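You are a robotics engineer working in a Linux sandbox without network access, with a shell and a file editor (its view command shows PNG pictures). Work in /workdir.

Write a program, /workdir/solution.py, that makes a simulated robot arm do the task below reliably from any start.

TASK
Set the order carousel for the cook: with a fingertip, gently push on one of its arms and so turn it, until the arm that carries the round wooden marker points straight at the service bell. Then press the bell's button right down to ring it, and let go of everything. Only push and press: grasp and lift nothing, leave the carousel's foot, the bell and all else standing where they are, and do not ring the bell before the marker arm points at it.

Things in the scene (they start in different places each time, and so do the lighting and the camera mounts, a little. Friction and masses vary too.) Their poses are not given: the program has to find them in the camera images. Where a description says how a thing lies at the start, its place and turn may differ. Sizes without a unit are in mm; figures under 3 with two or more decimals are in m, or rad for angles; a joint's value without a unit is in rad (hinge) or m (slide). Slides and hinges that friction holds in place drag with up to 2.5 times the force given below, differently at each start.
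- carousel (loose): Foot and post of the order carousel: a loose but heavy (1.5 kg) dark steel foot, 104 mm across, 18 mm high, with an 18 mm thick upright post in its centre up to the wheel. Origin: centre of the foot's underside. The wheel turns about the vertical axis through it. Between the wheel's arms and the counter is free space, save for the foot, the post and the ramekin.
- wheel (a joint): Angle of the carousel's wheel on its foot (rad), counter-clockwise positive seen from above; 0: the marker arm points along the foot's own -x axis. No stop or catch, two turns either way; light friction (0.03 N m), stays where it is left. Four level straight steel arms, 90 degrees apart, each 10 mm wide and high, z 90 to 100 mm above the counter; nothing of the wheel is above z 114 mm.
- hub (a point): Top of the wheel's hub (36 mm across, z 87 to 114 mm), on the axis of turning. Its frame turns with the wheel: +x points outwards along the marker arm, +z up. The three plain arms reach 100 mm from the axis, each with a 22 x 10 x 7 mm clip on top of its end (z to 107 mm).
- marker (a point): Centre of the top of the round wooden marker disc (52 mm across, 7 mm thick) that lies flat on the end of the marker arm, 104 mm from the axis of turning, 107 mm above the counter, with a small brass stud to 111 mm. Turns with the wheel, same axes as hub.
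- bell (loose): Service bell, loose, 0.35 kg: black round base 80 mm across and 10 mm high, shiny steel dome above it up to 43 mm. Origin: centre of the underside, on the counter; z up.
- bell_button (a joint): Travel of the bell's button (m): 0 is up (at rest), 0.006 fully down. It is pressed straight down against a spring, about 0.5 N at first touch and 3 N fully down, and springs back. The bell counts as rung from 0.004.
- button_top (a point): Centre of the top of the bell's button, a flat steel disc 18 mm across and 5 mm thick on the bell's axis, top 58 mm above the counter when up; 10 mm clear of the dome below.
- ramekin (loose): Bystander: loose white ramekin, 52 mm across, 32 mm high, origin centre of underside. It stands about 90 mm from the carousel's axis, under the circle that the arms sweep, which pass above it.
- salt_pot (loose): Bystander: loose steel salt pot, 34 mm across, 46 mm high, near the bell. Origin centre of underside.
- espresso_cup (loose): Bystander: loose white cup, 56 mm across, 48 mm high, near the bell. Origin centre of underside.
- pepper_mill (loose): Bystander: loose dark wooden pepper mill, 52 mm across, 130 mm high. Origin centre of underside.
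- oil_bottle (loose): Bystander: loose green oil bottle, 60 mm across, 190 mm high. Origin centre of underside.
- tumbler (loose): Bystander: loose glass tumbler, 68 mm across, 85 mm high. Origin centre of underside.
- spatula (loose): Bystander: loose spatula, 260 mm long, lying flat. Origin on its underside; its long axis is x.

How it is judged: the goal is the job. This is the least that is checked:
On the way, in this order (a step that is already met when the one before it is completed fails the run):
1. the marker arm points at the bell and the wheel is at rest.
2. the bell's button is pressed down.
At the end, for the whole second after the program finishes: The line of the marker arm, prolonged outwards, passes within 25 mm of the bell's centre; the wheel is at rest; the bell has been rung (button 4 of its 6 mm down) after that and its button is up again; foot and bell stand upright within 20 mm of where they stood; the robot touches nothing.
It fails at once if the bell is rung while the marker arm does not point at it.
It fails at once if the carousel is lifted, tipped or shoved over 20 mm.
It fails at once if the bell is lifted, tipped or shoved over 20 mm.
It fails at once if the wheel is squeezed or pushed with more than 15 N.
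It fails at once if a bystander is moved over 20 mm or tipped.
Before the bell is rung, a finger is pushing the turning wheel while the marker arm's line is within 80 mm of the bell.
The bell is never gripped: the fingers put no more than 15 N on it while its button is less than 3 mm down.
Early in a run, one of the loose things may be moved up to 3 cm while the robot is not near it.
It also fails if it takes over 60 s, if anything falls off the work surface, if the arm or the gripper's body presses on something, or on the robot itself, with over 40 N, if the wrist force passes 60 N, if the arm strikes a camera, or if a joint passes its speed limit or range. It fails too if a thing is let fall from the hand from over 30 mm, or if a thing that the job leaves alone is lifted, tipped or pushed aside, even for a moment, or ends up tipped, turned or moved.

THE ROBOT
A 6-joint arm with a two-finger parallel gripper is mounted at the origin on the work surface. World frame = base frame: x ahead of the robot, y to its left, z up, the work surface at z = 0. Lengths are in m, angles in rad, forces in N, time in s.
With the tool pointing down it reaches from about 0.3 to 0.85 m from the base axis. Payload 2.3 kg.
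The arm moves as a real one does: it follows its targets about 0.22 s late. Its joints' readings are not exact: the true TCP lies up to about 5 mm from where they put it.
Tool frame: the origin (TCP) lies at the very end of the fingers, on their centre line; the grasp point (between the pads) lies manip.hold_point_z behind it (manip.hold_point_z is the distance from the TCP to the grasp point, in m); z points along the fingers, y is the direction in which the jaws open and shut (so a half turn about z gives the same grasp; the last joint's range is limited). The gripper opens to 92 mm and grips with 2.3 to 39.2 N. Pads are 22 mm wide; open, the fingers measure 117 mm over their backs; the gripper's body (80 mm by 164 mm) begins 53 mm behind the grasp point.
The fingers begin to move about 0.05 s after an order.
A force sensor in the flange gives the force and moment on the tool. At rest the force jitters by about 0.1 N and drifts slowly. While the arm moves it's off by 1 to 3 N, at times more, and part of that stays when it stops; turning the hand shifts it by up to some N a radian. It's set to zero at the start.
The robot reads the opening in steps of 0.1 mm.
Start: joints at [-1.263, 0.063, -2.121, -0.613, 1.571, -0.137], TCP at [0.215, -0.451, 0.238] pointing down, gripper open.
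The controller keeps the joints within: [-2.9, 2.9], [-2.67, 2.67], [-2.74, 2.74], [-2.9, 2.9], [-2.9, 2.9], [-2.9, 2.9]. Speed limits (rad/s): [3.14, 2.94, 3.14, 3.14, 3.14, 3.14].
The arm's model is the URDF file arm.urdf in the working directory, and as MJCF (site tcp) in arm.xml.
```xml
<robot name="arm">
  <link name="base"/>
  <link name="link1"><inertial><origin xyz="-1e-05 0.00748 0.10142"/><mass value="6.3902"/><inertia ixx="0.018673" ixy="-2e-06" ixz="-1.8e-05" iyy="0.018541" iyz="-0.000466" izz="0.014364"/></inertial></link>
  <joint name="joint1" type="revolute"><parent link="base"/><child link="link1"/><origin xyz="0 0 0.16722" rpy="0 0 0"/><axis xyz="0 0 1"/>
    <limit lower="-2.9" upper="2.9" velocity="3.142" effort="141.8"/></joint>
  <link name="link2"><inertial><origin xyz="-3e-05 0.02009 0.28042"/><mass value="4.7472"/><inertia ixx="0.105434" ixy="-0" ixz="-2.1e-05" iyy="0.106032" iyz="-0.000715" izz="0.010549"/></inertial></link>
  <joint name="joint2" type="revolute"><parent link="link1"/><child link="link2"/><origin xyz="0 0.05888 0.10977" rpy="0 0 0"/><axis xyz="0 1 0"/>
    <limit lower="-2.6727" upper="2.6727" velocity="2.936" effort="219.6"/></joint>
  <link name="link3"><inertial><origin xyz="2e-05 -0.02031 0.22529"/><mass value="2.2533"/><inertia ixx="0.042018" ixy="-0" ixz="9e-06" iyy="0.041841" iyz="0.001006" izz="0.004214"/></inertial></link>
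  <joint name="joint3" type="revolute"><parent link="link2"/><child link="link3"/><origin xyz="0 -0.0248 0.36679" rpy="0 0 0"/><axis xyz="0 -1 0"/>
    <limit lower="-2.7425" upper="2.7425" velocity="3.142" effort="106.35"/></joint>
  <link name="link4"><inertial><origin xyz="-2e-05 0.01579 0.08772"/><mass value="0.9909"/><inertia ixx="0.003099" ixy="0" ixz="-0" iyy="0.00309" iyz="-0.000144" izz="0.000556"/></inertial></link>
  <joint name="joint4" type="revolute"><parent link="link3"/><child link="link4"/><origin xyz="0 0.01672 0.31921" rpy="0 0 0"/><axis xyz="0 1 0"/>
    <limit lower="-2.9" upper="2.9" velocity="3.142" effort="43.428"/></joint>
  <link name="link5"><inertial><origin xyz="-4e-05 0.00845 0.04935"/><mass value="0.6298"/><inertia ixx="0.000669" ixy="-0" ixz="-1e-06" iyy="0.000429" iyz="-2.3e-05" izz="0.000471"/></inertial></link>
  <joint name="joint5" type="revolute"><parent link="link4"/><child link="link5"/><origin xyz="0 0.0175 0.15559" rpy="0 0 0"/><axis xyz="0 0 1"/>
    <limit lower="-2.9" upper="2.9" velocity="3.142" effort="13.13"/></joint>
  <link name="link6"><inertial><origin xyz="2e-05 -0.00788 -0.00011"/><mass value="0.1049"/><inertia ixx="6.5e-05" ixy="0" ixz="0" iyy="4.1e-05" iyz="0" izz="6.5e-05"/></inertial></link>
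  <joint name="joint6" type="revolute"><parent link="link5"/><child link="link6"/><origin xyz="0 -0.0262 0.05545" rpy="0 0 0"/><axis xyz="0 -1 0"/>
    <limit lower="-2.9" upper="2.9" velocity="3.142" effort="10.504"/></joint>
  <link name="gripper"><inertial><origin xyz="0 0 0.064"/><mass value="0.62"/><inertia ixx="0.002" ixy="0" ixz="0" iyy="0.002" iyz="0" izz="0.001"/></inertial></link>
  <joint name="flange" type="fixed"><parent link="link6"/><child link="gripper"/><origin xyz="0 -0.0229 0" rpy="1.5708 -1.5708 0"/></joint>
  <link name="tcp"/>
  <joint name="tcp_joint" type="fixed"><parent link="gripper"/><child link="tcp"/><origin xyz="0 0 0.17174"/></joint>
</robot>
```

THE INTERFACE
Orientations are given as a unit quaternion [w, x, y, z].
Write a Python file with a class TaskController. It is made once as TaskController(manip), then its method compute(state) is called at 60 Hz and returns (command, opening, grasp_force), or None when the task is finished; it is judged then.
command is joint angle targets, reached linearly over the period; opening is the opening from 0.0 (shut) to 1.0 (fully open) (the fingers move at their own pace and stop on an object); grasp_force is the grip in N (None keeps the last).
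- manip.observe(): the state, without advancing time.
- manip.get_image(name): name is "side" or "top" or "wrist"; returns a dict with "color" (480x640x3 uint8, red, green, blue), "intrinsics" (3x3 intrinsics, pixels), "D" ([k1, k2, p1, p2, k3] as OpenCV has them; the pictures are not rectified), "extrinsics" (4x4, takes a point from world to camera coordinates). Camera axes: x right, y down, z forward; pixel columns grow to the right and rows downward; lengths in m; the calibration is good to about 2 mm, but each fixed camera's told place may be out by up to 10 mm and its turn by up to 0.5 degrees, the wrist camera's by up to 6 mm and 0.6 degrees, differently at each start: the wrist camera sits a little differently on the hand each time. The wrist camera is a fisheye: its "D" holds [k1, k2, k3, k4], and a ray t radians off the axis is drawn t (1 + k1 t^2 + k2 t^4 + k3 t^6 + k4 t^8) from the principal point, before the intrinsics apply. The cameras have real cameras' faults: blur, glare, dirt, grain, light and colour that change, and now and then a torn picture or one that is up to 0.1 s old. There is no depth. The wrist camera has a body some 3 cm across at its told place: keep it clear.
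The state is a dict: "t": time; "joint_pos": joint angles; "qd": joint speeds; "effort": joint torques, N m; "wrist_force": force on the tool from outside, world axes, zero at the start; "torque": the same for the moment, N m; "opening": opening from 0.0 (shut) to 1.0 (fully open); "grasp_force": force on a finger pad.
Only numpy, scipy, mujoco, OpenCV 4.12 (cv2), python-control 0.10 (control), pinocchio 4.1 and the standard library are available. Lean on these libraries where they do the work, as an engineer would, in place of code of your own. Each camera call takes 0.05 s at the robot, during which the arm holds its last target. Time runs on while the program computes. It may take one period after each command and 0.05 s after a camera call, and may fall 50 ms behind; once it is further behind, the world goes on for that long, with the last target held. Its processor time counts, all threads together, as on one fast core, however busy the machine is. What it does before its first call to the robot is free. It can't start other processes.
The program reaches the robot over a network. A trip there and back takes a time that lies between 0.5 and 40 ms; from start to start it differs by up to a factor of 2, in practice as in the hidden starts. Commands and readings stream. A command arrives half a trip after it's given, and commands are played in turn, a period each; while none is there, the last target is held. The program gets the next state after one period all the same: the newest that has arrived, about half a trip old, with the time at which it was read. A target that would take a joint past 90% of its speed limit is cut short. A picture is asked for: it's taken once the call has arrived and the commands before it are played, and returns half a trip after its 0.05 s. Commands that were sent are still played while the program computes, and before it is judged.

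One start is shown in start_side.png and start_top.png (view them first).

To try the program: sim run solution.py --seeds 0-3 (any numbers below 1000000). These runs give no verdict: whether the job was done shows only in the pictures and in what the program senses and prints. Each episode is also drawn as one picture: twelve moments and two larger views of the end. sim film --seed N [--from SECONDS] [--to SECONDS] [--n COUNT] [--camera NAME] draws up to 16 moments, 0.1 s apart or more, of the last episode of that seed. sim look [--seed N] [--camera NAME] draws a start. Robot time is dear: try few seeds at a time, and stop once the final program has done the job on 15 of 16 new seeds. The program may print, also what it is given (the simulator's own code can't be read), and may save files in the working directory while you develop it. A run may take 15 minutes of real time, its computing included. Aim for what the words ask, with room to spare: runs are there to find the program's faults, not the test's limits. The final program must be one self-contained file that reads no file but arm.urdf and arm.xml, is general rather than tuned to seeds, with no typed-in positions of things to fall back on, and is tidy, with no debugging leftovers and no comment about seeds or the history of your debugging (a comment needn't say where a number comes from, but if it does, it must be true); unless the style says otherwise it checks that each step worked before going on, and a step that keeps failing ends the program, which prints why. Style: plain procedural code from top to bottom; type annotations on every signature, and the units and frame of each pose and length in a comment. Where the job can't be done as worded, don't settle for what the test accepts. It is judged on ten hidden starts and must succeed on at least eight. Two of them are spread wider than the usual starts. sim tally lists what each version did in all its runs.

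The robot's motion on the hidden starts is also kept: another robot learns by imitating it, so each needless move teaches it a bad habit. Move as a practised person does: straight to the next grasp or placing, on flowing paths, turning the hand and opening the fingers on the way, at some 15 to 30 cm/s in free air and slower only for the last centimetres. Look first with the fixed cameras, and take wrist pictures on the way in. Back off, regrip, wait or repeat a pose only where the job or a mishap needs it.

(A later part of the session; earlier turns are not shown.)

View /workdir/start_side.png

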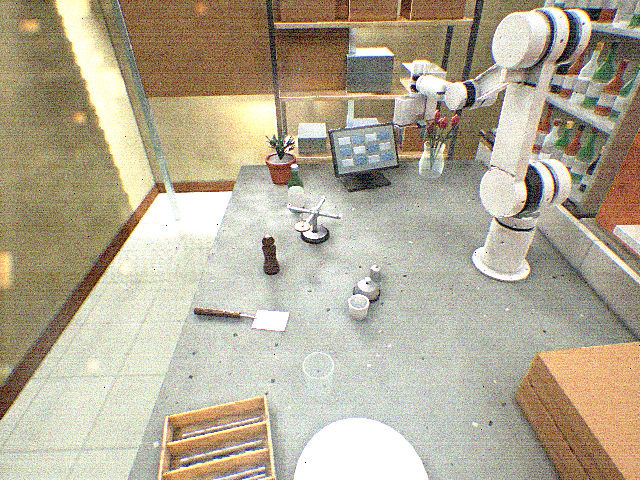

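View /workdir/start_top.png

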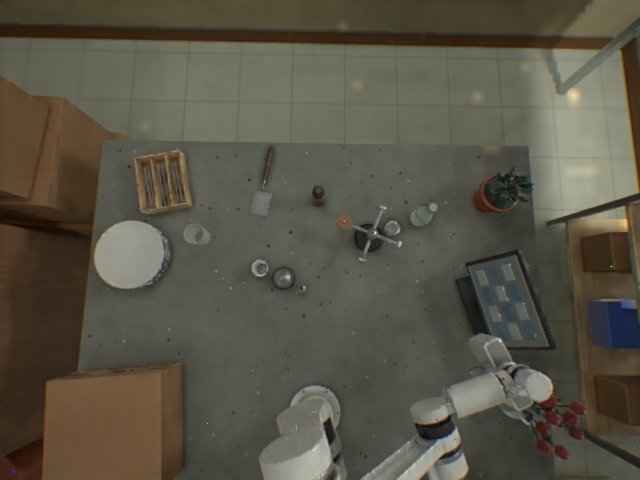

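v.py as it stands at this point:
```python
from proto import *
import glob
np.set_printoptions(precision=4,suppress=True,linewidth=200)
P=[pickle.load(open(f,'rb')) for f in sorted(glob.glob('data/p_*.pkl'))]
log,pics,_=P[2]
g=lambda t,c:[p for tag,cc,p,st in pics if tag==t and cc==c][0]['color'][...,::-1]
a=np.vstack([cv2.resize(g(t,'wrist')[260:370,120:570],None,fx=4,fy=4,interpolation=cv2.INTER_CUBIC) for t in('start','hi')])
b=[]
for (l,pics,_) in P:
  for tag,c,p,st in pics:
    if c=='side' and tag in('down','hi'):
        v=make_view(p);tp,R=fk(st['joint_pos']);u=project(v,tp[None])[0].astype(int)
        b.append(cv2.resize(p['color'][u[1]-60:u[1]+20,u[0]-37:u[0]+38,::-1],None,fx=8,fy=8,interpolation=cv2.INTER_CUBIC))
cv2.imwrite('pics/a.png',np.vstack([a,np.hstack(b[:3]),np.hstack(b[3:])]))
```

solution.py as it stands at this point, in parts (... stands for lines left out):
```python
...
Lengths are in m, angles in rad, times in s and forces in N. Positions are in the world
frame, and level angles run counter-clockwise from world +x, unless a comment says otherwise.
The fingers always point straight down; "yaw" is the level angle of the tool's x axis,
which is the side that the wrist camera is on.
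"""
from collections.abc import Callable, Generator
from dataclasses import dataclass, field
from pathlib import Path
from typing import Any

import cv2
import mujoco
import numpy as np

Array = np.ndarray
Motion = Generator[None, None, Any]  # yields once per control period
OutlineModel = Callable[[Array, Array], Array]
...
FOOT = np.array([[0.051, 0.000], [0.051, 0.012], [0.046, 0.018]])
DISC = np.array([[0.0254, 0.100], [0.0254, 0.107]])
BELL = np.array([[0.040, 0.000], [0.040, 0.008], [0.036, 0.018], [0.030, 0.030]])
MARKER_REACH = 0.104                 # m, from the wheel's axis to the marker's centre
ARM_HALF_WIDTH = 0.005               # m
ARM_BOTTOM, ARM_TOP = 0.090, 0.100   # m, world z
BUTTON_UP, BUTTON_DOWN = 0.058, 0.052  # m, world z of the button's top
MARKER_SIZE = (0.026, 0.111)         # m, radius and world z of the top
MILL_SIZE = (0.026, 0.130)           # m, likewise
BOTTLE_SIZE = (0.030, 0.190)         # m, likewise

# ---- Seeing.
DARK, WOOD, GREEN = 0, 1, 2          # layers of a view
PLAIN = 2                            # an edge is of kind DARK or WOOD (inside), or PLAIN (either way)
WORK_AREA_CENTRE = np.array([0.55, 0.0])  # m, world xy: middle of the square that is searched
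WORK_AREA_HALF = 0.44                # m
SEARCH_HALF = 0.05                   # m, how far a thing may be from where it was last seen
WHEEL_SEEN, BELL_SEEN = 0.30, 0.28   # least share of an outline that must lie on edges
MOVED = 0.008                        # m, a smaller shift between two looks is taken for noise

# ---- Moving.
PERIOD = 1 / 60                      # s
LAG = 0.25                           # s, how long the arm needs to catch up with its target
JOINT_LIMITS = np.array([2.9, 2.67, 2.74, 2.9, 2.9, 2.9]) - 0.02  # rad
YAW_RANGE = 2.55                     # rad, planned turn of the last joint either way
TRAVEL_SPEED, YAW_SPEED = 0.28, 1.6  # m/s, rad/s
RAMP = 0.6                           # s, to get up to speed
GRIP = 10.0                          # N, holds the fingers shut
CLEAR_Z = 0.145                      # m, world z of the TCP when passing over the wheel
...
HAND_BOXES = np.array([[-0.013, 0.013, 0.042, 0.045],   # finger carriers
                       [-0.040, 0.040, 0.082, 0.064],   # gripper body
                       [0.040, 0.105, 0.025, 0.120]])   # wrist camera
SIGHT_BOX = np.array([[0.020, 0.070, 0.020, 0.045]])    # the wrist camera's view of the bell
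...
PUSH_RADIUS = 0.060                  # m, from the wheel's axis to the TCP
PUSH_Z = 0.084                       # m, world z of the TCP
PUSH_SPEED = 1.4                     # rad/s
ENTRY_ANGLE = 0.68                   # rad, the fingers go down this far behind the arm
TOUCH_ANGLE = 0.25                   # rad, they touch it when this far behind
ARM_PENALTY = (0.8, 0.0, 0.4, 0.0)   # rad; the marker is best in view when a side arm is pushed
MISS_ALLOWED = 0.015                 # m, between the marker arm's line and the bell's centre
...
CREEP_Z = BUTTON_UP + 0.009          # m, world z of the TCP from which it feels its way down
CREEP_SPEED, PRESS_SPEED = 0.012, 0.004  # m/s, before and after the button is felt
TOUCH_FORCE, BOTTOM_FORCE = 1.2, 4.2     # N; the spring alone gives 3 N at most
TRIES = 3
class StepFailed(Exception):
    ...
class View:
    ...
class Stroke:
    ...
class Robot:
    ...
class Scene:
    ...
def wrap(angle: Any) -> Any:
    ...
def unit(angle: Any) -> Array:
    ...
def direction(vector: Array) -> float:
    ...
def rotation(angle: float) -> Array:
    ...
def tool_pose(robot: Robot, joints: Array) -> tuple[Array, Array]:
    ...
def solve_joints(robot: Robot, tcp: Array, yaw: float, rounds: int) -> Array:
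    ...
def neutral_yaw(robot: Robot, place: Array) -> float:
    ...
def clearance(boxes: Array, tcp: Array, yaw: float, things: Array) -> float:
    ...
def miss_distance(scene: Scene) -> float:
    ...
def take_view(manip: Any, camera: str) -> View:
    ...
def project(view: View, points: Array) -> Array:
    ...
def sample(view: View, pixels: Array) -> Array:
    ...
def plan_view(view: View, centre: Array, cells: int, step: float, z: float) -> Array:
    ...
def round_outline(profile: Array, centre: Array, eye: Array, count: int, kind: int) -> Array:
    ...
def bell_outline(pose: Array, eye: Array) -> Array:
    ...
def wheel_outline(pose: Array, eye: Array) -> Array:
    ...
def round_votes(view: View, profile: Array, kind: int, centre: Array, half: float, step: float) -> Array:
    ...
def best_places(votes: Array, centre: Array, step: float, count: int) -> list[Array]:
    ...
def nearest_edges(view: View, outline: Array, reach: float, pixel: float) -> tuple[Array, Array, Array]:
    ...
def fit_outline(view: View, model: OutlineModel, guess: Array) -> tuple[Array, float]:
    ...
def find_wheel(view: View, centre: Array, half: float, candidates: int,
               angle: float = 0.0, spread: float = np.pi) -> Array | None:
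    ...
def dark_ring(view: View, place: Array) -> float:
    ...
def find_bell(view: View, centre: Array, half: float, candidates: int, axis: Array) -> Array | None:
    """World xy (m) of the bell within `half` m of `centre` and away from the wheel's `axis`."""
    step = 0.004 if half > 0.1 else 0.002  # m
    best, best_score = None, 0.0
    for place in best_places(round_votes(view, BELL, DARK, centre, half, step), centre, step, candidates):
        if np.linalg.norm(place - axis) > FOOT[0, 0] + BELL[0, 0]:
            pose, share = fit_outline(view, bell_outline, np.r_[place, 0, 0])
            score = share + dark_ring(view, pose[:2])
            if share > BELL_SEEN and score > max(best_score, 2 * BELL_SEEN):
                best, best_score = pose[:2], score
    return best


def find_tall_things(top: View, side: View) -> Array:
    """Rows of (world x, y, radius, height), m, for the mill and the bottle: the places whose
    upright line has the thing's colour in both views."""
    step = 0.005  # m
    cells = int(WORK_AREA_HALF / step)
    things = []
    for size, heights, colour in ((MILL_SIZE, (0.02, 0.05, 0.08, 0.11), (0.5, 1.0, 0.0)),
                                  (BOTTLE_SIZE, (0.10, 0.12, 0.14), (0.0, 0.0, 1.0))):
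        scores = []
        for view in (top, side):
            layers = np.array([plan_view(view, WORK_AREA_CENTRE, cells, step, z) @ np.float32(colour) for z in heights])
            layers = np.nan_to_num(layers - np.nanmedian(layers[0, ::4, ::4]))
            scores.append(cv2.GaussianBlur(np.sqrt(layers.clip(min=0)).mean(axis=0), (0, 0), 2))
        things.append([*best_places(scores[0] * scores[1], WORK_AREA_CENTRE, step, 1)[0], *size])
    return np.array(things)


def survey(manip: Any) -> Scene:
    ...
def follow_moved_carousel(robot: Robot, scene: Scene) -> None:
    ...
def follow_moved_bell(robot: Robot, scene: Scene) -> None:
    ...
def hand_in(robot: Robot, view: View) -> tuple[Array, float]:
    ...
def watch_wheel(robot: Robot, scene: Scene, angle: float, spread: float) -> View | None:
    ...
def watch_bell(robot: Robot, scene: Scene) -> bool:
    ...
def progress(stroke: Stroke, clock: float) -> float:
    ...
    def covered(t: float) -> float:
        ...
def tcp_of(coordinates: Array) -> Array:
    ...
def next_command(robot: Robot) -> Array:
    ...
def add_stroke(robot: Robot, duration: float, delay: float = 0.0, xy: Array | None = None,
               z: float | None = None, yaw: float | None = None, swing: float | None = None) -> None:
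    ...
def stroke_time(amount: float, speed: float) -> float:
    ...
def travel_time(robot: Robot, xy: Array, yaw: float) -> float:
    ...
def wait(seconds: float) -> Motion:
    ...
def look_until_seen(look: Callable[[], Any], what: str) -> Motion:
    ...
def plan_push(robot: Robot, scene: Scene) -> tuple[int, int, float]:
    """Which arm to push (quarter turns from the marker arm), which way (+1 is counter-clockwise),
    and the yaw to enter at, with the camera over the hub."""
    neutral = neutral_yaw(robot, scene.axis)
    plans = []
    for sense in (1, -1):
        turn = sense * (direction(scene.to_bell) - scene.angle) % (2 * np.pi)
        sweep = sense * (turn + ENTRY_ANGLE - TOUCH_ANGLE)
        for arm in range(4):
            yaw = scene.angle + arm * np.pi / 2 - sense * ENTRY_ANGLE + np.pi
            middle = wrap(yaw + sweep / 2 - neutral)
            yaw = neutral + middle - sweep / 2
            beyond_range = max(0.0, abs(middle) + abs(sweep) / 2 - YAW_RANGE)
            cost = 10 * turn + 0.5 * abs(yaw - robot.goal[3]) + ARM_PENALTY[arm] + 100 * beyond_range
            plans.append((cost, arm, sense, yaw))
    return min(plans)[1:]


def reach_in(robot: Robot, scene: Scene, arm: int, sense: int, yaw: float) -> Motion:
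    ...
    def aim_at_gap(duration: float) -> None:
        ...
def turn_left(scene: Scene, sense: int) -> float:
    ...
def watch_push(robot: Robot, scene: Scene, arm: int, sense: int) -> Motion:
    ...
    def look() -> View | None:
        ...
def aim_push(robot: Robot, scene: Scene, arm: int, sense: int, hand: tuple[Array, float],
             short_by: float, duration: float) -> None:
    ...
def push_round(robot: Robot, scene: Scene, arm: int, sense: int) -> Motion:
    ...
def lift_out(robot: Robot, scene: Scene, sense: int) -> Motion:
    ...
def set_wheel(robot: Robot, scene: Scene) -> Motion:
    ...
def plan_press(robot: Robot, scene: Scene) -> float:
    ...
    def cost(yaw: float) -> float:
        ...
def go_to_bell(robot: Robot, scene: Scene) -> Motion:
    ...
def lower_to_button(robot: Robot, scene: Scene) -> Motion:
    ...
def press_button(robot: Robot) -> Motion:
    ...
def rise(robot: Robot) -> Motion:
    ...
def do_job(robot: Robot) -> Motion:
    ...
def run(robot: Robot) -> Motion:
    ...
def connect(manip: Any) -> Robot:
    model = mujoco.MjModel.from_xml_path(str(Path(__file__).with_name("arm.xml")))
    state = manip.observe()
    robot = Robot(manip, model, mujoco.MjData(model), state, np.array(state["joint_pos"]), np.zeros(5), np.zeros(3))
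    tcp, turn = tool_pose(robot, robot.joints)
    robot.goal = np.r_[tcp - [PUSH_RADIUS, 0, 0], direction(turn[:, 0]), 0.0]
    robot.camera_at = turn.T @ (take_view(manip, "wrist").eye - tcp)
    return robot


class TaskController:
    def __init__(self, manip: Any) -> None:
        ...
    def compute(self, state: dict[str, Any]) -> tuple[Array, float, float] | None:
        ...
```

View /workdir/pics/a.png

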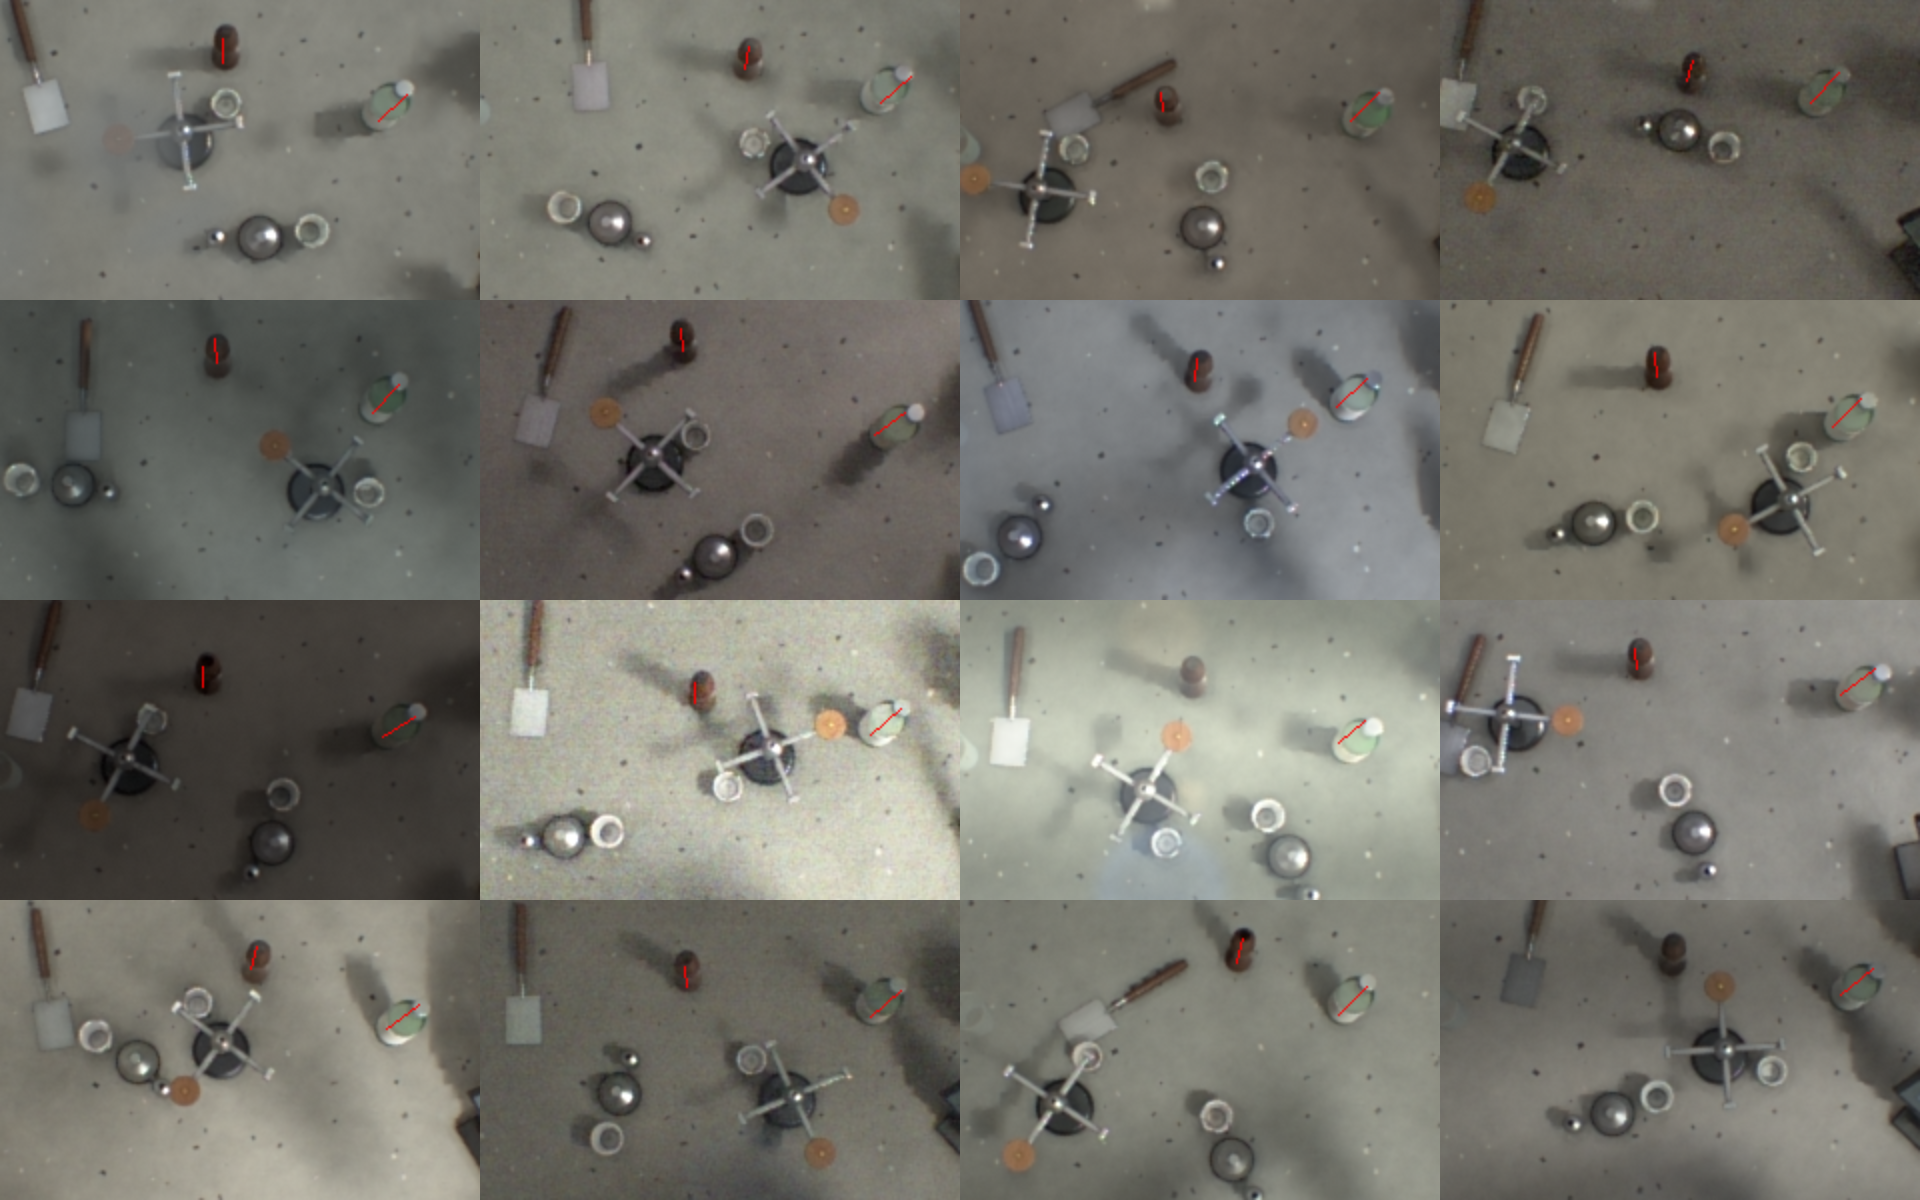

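```bash
cd /workdir; python - <<'E'
s=open('solution.py').read()
def R(a,b):
    global s
    assert s.count(a)==1,a
    s=s.replace(a,b)
R('''WHEEL_SEEN, BELL_SEEN = 0.30, 0.28   # least share of an outline that must lie on edges
''','''WHEEL_SEEN = 0.38                    # least share of the wheel's outline that must lie on edges
BELL_SEEN = 0.80                     # least sum of that share and the dark-ring score for the bell
''')
R("best, best_score = None, 0.0","best, best_score = None, BELL_SEEN")
R("if share > BELL_SEEN and score > max(best_score, 2 * BELL_SEEN):","if score > best_score:")
R('''            layers = np.array([plan_view(view, WORK_AREA_CENTRE, cells, step, z) @ np.float32(colour) for z in heights])
            layers = np.nan_to_num(layers - np.nanmedian(layers[0, ::4, ::4]))
            scores.append(cv2.GaussianBlur(np.sqrt(layers.clip(min=0)).mean(axis=0), (0, 0), 2))
''','''            score = 0
            for z in heights:
                layer = np.nan_to_num(plan_view(view, WORK_AREA_CENTRE, cells, step, z) @ np.float32(colour))
                score += np.sqrt((cv2.GaussianBlur(layer, (0, 0), 2) - cv2.blur(layer, (25, 25))).clip(min=0))
            scores.append(score)
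''')
R("from pathlib import Path\n","")
R('str(Path(__file__).with_name("arm.xml"))','"arm.xml"')
R('''        sweep = sense * (turn + ENTRY_ANGLE - TOUCH_ANGLE)
        for arm''','''        sweep = sense * (turn + ENTRY_ANGLE - TOUCH_ANGLE)
        marker_path = scene.axis + MARKER_REACH * unit(scene.angle + sense * np.linspace(0, turn, 30))
        gaps = np.linalg.norm(marker_path[:, None] - scene.tall[:, :2], axis=2) - scene.tall[:, 2]
        blocked = gaps.min() < MARKER_SIZE[0] / 2
        for arm''')
R('''            cost = 10 * turn + 0.5 * abs(yaw - robot.goal[3]) + ARM_PENALTY[arm] + 100 * beyond_range
''','''            cost = 10 * turn + 0.5 * abs(yaw - robot.goal[3]) + ARM_PENALTY[arm] + 100 * (beyond_range + blocked)
''')
open('solution.py','w').write(s)
E
python t1.py | head -16 | sed 's/.*tall//'
cat > dbg_tail.py <<'E'

import pickle,time,os
LOG=[];PICS=[]
class Spy:
    def __init__(s,m): s.m=m
    def observe(s): return s.m.observe()
    def get_image(s,c):
        p=s.m.get_image(c);PICS.append((s.m.observe()['t'],c,p));return p
_ww,_wb,_pp,_pr,_fo=watch_wheel,watch_bell,plan_push,plan_press,fit_outline
Q=[]
def fit_outline(*a):
    r=_fo(*a);Q.append(r);return r
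np.set_printoptions(precision=1,suppress=True,linewidth=200)
def watch_wheel(r,sc,a,sp):
    v=_ww(r,sc,a,sp)
    h=hand_in(r,v) if v else None
    print('%.2f wheel q%.2f'%(r.state['t'],Q[-1][1]),'obs',Q[-1][0][[0,1,3]]*1e3,'ax',sc.axis*1e3,'m',sc.mount_error*1e3,'err deg %.2f'%np.degrees(wrap(direction(sc.to_bell)-sc.angle)),'miss %.1f'%(miss_distance(sc)*1e3),
      h and 'behind %.3f r %.1f'%((sc.angle-direction(h[0]-sc.axis)+np.pi/4)%(np.pi/2)-np.pi/4,1e3*np.linalg.norm(h[0]-sc.axis)),'z %.0f'%(1e3*tool_pose(r,r.state['joint_pos'])[0][2]))
    return v
def watch_bell(r,sc):
    o=sc.to_bell;v=_wb(r,sc);print('%.2f bell'%r.state['t'],v,'q%.2f'%max(q[1] for q in Q[-2:]),'shift',(sc.to_bell-o)*1e3,'miss %.1f'%(miss_distance(sc)*1e3),'z %.0f'%(1e3*tool_pose(r,r.state['joint_pos'])[0][2]));return v
def plan_push(r,sc):
    p=_pp(r,sc);print('plan',p,'axis',sc.axis*1e3,'dist %.0f turn %.0f'%(1e3*np.linalg.norm(sc.to_bell),np.degrees(wrap(direction(sc.to_bell)-sc.angle))));return p
def plan_press(r,sc):
    y=_pr(r,sc);print('press yaw %.2f from %.2f'%(y,r.goal[3]));return y
_TC=TaskController
class TaskController(_TC):
    def __init__(s,m): _TC.__init__(s,Spy(m))
    def compute(s,st):
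        o=_TC.compute(s,st);LOG.append((st,s.robot.joints))
        if o is None:
            s.robot.manip.get_image('side')
            f='data/r_%d.pkl'%time.time_ns();print(f);pickle.dump((LOG,PICS),open('/workdir/'+f,'wb'))
        return o
E
cat solution.py dbg_tail.py > dbg.py; sim run dbg.py --seeds 3,9,12 || sim run dbg.py --seeds 11-13
```

```text
 [0.161 0.356] [0.324 0.306] 0.45
 [0.206 0.196] [0.373 0.541] 0.35
 [0.264 0.564] [0.224 0.334] 0.27
 [0.331 0.545] [0.095 0.256] 0.28
 [0.299 0.181] [0.342 0.558] 0.29
 [0.212 0.399] [0.378 0.36 ] 0.26
 [0.194 0.22 ] [0.419 0.633] 0.33
 [0.323 0.185] [0.29  0.479] 0.35
 [0.198 0.467] [0.309 0.283] 0.32
 [0.165 0.197] [0.336 0.581] 0.27
 [0.571 0.36 ] [0.72  0.227] 0.45
 [0.241 0.595] [0.317 0.371] 0.35
 [0.161 0.308] [0.268 0.458] 0.43
 [0.277 0.223] [0.233 0.484] 0.33
 [0.411 0.532] [0.363 0.335] 0.41
 [0.197 0.248] [0.296 0.466] 0.4
seed 3: ran (12.93 s)
  peaks (forces smoothed over 0.04 s; joint_speed as a share of its limit): {'wrist_N': 12.03, 'joint_speed': 0.48}
  printed:
    plan (3, -1, np.float64(-0.2392174411900092)) axis [ 579.6 -200. ] dist 353 turn -109
    2.26 wheel q0.62 obs [ 578.  -189.8    4.5] ax [ 578.  -189.8] m [-0. -0.] err deg -109.39 miss 352.6 behind 0.632 r 63.4 z 187
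    2.66 wheel q0.65 obs [ 577.8 -190.1    4.1] ax [ 577.9 -190. ] m [-0.  0.] err deg -109.43 miss 352.6 behind 0.777 r 57.4 z 149
    4.42 wheel q0.63 obs [ 578.9 -189.1    3.6] ax [ 578.9 -190.1] m [-0.9 -0. ] err deg -65.94 miss 322.0 behind -0.284 r 60.1 z 84
    5.12 wheel q0.62 obs [ 579.8 -189.1    3.6] ax [ 579.1 -190.1] m [-1.1 -0.2] err deg -17.24 miss 104.5 behind -0.281 r 60.6 z 84
    6.08 wheel q0.63 obs [ 580.1 -189.4    3.9] ax [ 579.2 -190.1] m [-1.2 -0.2] err deg -0.79 miss 4.9 behind -0.276 r 60.7 z 84
    6.62 wheel q0.64 obs [ 580.1 -189.4    3.8] ax [ 579.2 -190.1] m [-1.2 -0.2] err deg -0.55 miss 3.4 behind -0.370 r 59.8 z 91
    press yaw -2.58 from -2.58
    8.52 bell True q0.71 shift [ 2.5 -1. ] miss 5.4 z 143
    8.92 bell True q0.68 shift [0.1 0. ] miss 5.5 z 127
    Rang the bell; the marker arm's line passes 5 mm from it.
    data/r_1799221777862952321.pkl
seed 9: ran (15.11 s, 0.06 s of it while the program computed)
  peaks (forces smoothed over 0.04 s; joint_speed as a share of its limit): {'wrist_N': 10.49, 'joint_speed': 0.49}
  printed:
    plan (2, 1, np.float64(-1.908578083106347)) axis [ 623.5 -161.1] dist 390 turn -179
    2.85 wheel q0.63 obs [ 612.8 -161.4    5.4] ax [ 612.8 -161.4] m [0. 0.] err deg -179.12 miss 389.5 behind 0.764 r 56.1 z 188
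    3.27 wheel q0.66 obs [ 612.7 -161.2    5.7] ax [ 612.7 -161.3] m [ 0. -0.] err deg -178.85 miss 389.5 behind -0.783 r 63.0 z 151
    5.95 wheel q0.70 obs [ 614.8 -165.6    5.3] ax [ 614.5 -163. ] m [-0.9 -2. ] err deg 68.51 miss 362.4 behind 0.254 r 60.6 z 84
    6.66 wheel q0.76 obs [ 617.1 -164.4    4.9] ax [ 614.7 -163. ] m [-1.  -2.2] err deg 17.32 miss 116.0 behind 0.257 r 60.6 z 84
    7.62 wheel q0.72 obs [ 617.4 -163.4    5.2] ax [ 614.8 -162.9] m [-0.9 -2.4] err deg 0.66 miss 4.5 behind 0.252 r 60.9 z 84
    8.18 wheel q0.72 obs [ 617.3 -163.4    5.4] ax [ 614.8 -162.9] m [-0.9 -2.4] err deg 0.52 miss 3.5 behind 0.348 r 59.8 z 91
    press yaw 1.72 from 1.72
    10.48 bell True q0.51 shift [-2.  -2.1] miss 6.1 z 143
    10.89 bell True q0.42 shift [-0.1 -0.5] miss 6.3 z 127
    Rang the bell; the marker arm's line passes 6 mm from it.
    data/r_1799221777812136962.pkl
seed 12: ran (12.17 s, 0.06 s of it while the program computed)
  peaks (forces smoothed over 0.04 s; joint_speed as a share of its limit): {'wrist_N': 10.01, 'joint_speed': 0.44}
  printed:
    plan (1, -1, np.float64(1.6156532881731975)) axis [623.4 -44.3] dist 150 turn -45
    2.79 wheel q0.67 obs [622.7 -47.4   3.5] ax [622.7 -47.4] m [-0.  0.] err deg -45.56 miss 107.4 behind -0.571 r 63.0 z 187
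    3.19 wheel q0.71 obs [622.8 -47.4   4.3] ax [622.8 -47.4] m [-0.  0.] err deg -45.58 miss 107.4 behind -0.686 r 57.8 z 150
    4.75 wheel q0.75 obs [623.9 -47.    5.6] ax [623.7 -48.2] m [0.8 0.8] err deg -16.28 miss 42.2 behind -0.281 r 60.6 z 84
    5.71 wheel q0.81 obs [624.1 -47.1   5.9] ax [623.7 -48.1] m [0.8 0.8] err deg -0.64 miss 1.7 behind -0.278 r 60.8 z 84
    6.26 wheel q0.79 obs [624.1 -47.    6. ] ax [623.7 -48.1] m [0.8 0.8] err deg -0.35 miss 0.9 behind -0.364 r 60.4 z 91
    press yaw 1.63 from 0.43
    7.72 bell True q0.73 shift [-2.2 -3.2] miss 1.8 z 144
    8.12 bell True q0.65 shift [ 0.3 -0.3] miss 1.5 z 127
    Rang the bell; the marker arm's line passes 2 mm from it.
    data/r_1799221771047845859.pkl
seed 3 drawn, picture: /workdir/pics/film_22_3.png
seed 9 drawn, picture: /workdir/pics/film_22_9.png
seed 12 drawn, picture: /workdir/pics/film_22_12.png
3 run
```

```bash
cd /workdir; cat > plot.py <<'E'
import solution as S, numpy as np, cv2, pickle, sys, mujoco, glob
m=mujoco.MjModel.from_xml_path('arm.xml');d=mujoco.MjData(m)
def fk(q):
    d.qpos[:]=q;mujoco.mj_kinematics(m,d);return d.site_xpos[0].copy()
ims=[]
for f in sorted(glob.glob('data/r_*'))[-int(sys.argv[1]):]:
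    L,P=pickle.load(open(f,'rb'))
    t=np.array([l[0]['t'] for l in L]);X=np.array([fk(l[0]['joint_pos']) for l in L])
    V=np.array([np.linalg.norm(fk(l[0]['joint_pos']+1e-3*l[0]['qd'])-x)*1e3 for l,x in zip(L,X)])
    F=np.array([l[0]['wrist_force'] for l in L]);q6=np.array([l[0]['joint_pos'][5] for l in L])
    im=np.full((300,1500,3),255,np.uint8)
    for y,c in((V*800,(0,0,255)),(X[:,2]*1000,(255,0,0)),(F[:,2]*15+30,(0,150,0)),(q6*40+150,(150,150,150))):
        cv2.polylines(im,[np.c_[t*90,295-y].astype(np.int32)],False,c,1,cv2.LINE_AA)
    for tt,c,_ in P: cv2.putText(im,c[0],(int(tt*90),12),0,.4,(0,0,0))
    for s in range(17): cv2.line(im,(s*90,290),(s*90,300),(0,0,0))
    ims.append(im)
    class M: 
        def get_image(s,c): return pic
    pic=[p for _,c,p in P if c=='top'][0];top=S.take_view(M(),'top');W=S.find_wheel(top,S.WORK_AREA_CENTRE,.44,6);B=S.find_bell(top,S.WORK_AREA_CENTRE,.44,10,W[:2])
    pic=P[-1][2];b=S.direction(B-W[:2]);w=S.find_wheel(S.take_view(M(),'side'),W[:2],.05,2,b,.5)
    print(f,'maxq6 %.2f'%abs(q6).max(),'Fz %.1f'%F[:,2].max(),'side-camera miss',None if w is None else round(1e3*np.linalg.norm(B-W[:2])*S.wrap(b-w[2]),1))
cv2.imwrite('pics/a.png',np.vstack(ims))
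E
python plot.py 3
```

View /workdir/pics/a.png

View /workdir/pics/film_22_12.png

```text
data/r_1799221771047845859.pkl maxq6 1.90 Fz 9.3 side-camera miss -1.1
data/r_1799221777812136962.pkl maxq6 2.18 Fz 10.1 side-camera miss 3.4
data/r_1799221777862952321.pkl maxq6 2.74 Fz 11.2 side-camera miss 1.8
```

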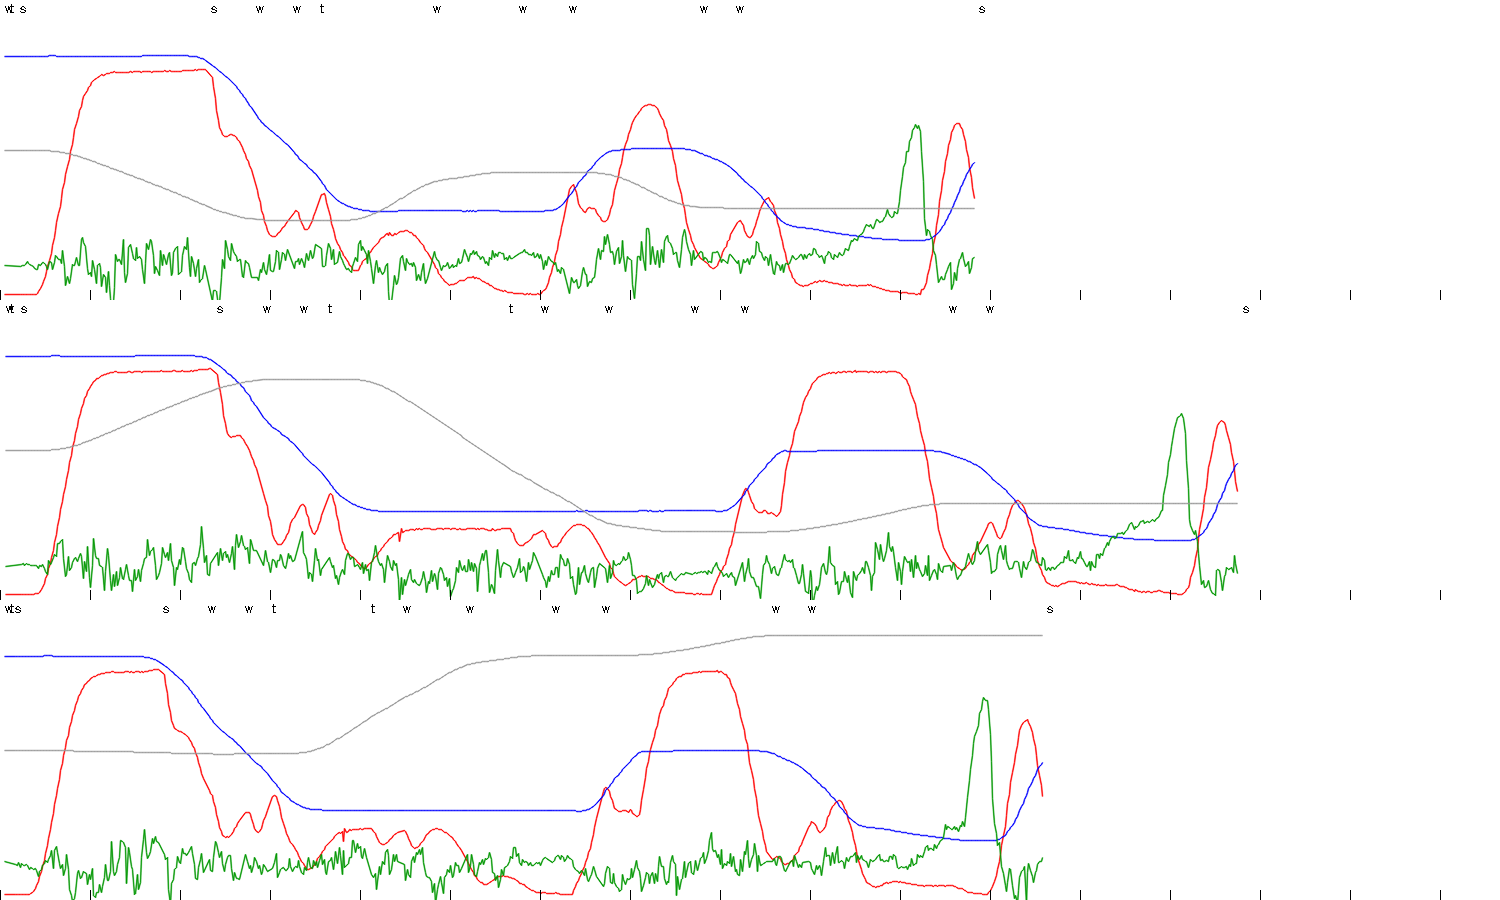

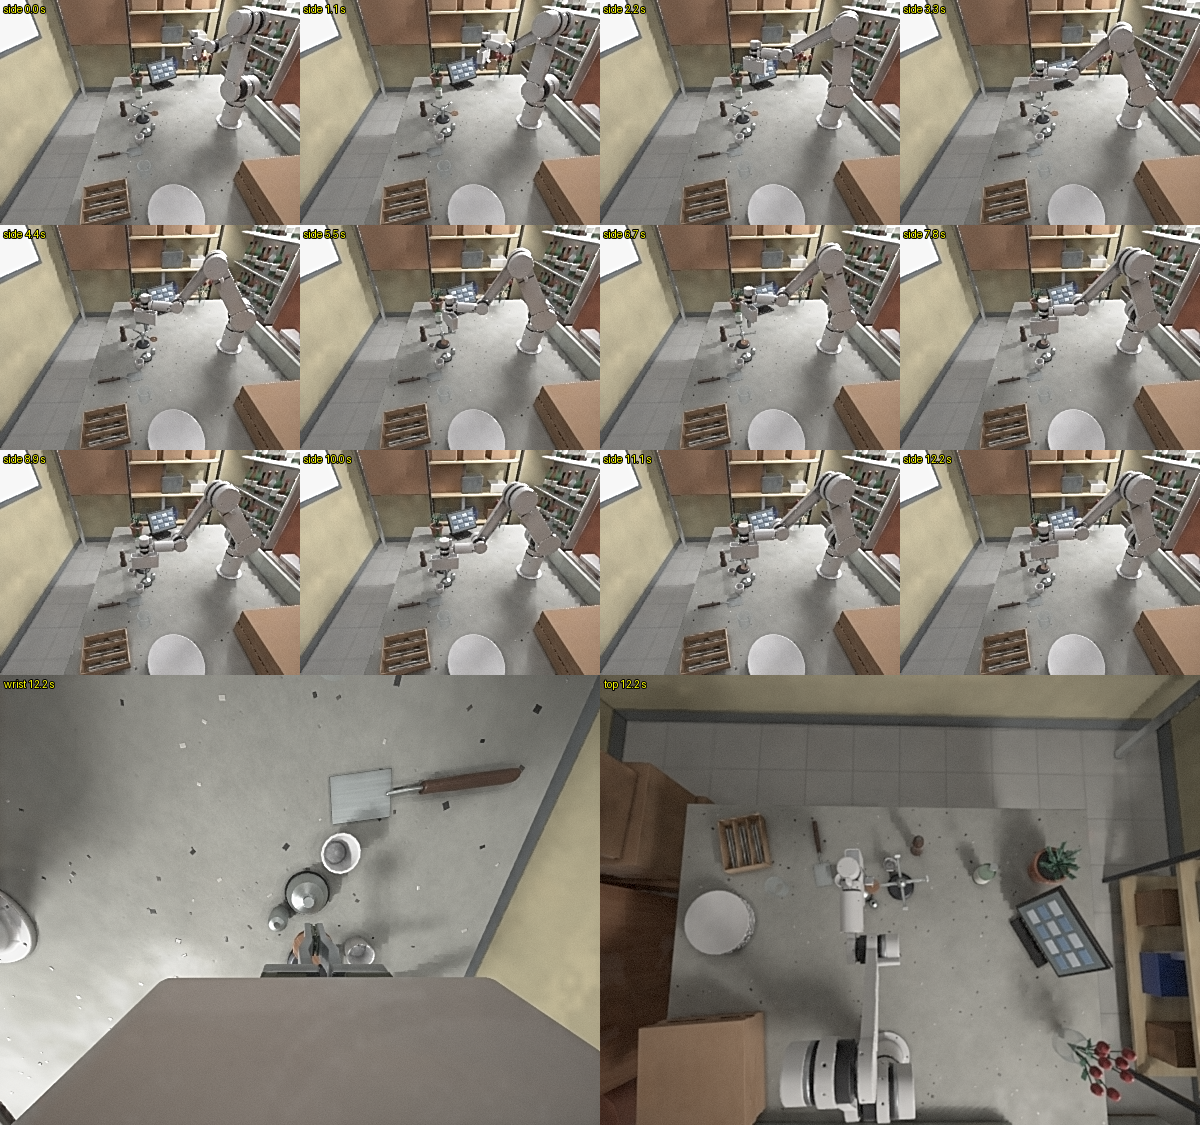

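```bash
cd /workdir; cat > t2.py <<'E'
import solution as S, numpy as np, cv2, pickle,glob
np.set_printoptions(precision=2,suppress=True,linewidth=220)
D=[pickle.load(open(f,'rb')) for f in sorted(glob.glob('data/g_*.pkl'))]
class M:
    def __init__(s,d): s.d=d
    def get_image(s,c): return s.d[c][0]
ob=S.best_places
def bp(v,c,st,n):
    ps=ob(v,c,st,12);val=lambda p:v[tuple(np.round((p-c)/st).astype(int)+len(v)//2)]
    o=[p for p in ps if np.linalg.norm(p-ps[0])>.05][:2]
    print(*[f'{p} {val(p):.2f}' for p in [ps[0]]+o],end='  |  ');return ps[:n]
S.best_places=bp
for d in D: S.find_tall_things(S.take_view(M(d),'top'),S.take_view(M(d),'side'));print()
E
python t2.py; sim tally
```

```text
[ 0.79 -0.06] 10.65 [0.11 0.44] 4.37 [0.13 0.43] 4.16  |  [ 0.68 -0.34] 1.05 [ 0.74 -0.01] 0.19  |  
[ 0.76 -0.1 ] 9.25 [0.13 0.44] 4.94 [0.11 0.43] 4.79  |  [ 0.7  -0.35] 0.68 [ 0.69 -0.12] 0.18  |  
[0.7 0. ] 6.77 [0.12 0.44] 4.85 [0.14 0.43] 4.46  |  [ 0.69 -0.34] 1.37 [ 0.92 -0.44] 0.24  |  
[ 0.77 -0.1 ] 7.31 [0.13 0.44] 4.09 [0.11 0.44] 3.86  |  [ 0.73 -0.33] 0.98  |  
[ 0.79 -0.03] 5.63 [0.13 0.44] 4.29 [0.11 0.43] 4.12  |  [ 0.69 -0.31] 1.04  |  
[ 0.81 -0.01] 10.68 [0.11 0.44] 4.29 [0.13 0.43] 3.86  |  [ 0.66 -0.36] 0.73 [0.77 0.03] 0.22  |  
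[ 0.75 -0.07] 9.02 [ 0.58 -0.12] 2.54  |  [ 0.69 -0.35] 0.61 [ 0.68 -0.3 ] 0.19 [ 0.7  -0.03] 0.19  |  
[ 0.76 -0.01] 10.89 [0.12 0.44] 4.57 [0.14 0.43] 4.00  |  [ 0.68 -0.35] 0.60 [ 0.67 -0.3 ] 0.21 [0.72 0.03] 0.19  |  
[ 0.74 -0.03] 12.06 [0.13 0.44] 4.35 [0.11 0.43] 4.17  |  [ 0.66 -0.36] 0.81 [0.7  0.01] 0.28  |  
[ 0.73 -0.04] 9.17 [0.12 0.44] 3.77 [0.14 0.43] 3.17  |  [ 0.66 -0.35] 0.72 [0.69 0.01] 0.28 [ 0.77 -0.41] 0.27  |  
[0.14 0.44] 2.72 [ 0.76 -0.04] 2.42 [ 0.75 -0.06] 2.02  |  [ 0.63 -0.32] 0.36 [0.77 0.4 ] 0.10 [0.7 0. ] 0.09  |  
[ 0.75 -0.01] 6.66 [0.11 0.44] 4.00 [0.13 0.43] 3.49  |  [ 0.71 -0.38] 0.58 [0.68 0.15] 0.17 [0.68 0.14] 0.16  |  
[ 0.78 -0.1 ] 7.94 [0.13 0.44] 3.72 [0.11 0.43] 3.52  |  [ 0.66 -0.35] 0.95  |  
[ 0.75 -0.01] 8.37 [0.13 0.44] 3.68 [0.11 0.44] 3.34  |  [ 0.69 -0.35] 1.17 [ 0.69 -0.4 ] 0.31 [0.7  0.03] 0.27  |  
[ 0.78 -0.12] 10.57 [ 0.75 -0.01] 4.24 [0.11 0.44] 3.80  |  [ 0.69 -0.32] 0.37 [ 0.73 -0.07] 0.26 [ 0.73 -0.05] 0.24  |  
[ 0.77 -0.05] 6.64 [0.14 0.44] 3.08 [0.13 0.43] 2.73  |  [ 0.71 -0.36] 0.71 [ 0.92 -0.44] 0.14  |  
version 1, grab.py: 8 runs, on seeds 0-7; peak wrist force 0 N, highest fall 0 mm, largest shift of a thing to be left alone 0 mm
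version 2, grab.py: 8 runs, on seeds 8-15; peak wrist force 0 N, highest fall 0 mm, largest shift of a thing to be left alone 0 mm
version 3, proto.py: 3 runs, on seeds 0-2; peak wrist force 16 N, highest fall 0 mm, largest shift of a thing to be left alone 1 mm
version 4, dbg.py: 3 runs, on seeds 3,9,12; peak wrist force 12 N, highest fall 0 mm, largest shift of a thing to be left alone 1 mm
The program as it stands hasn't run.
```

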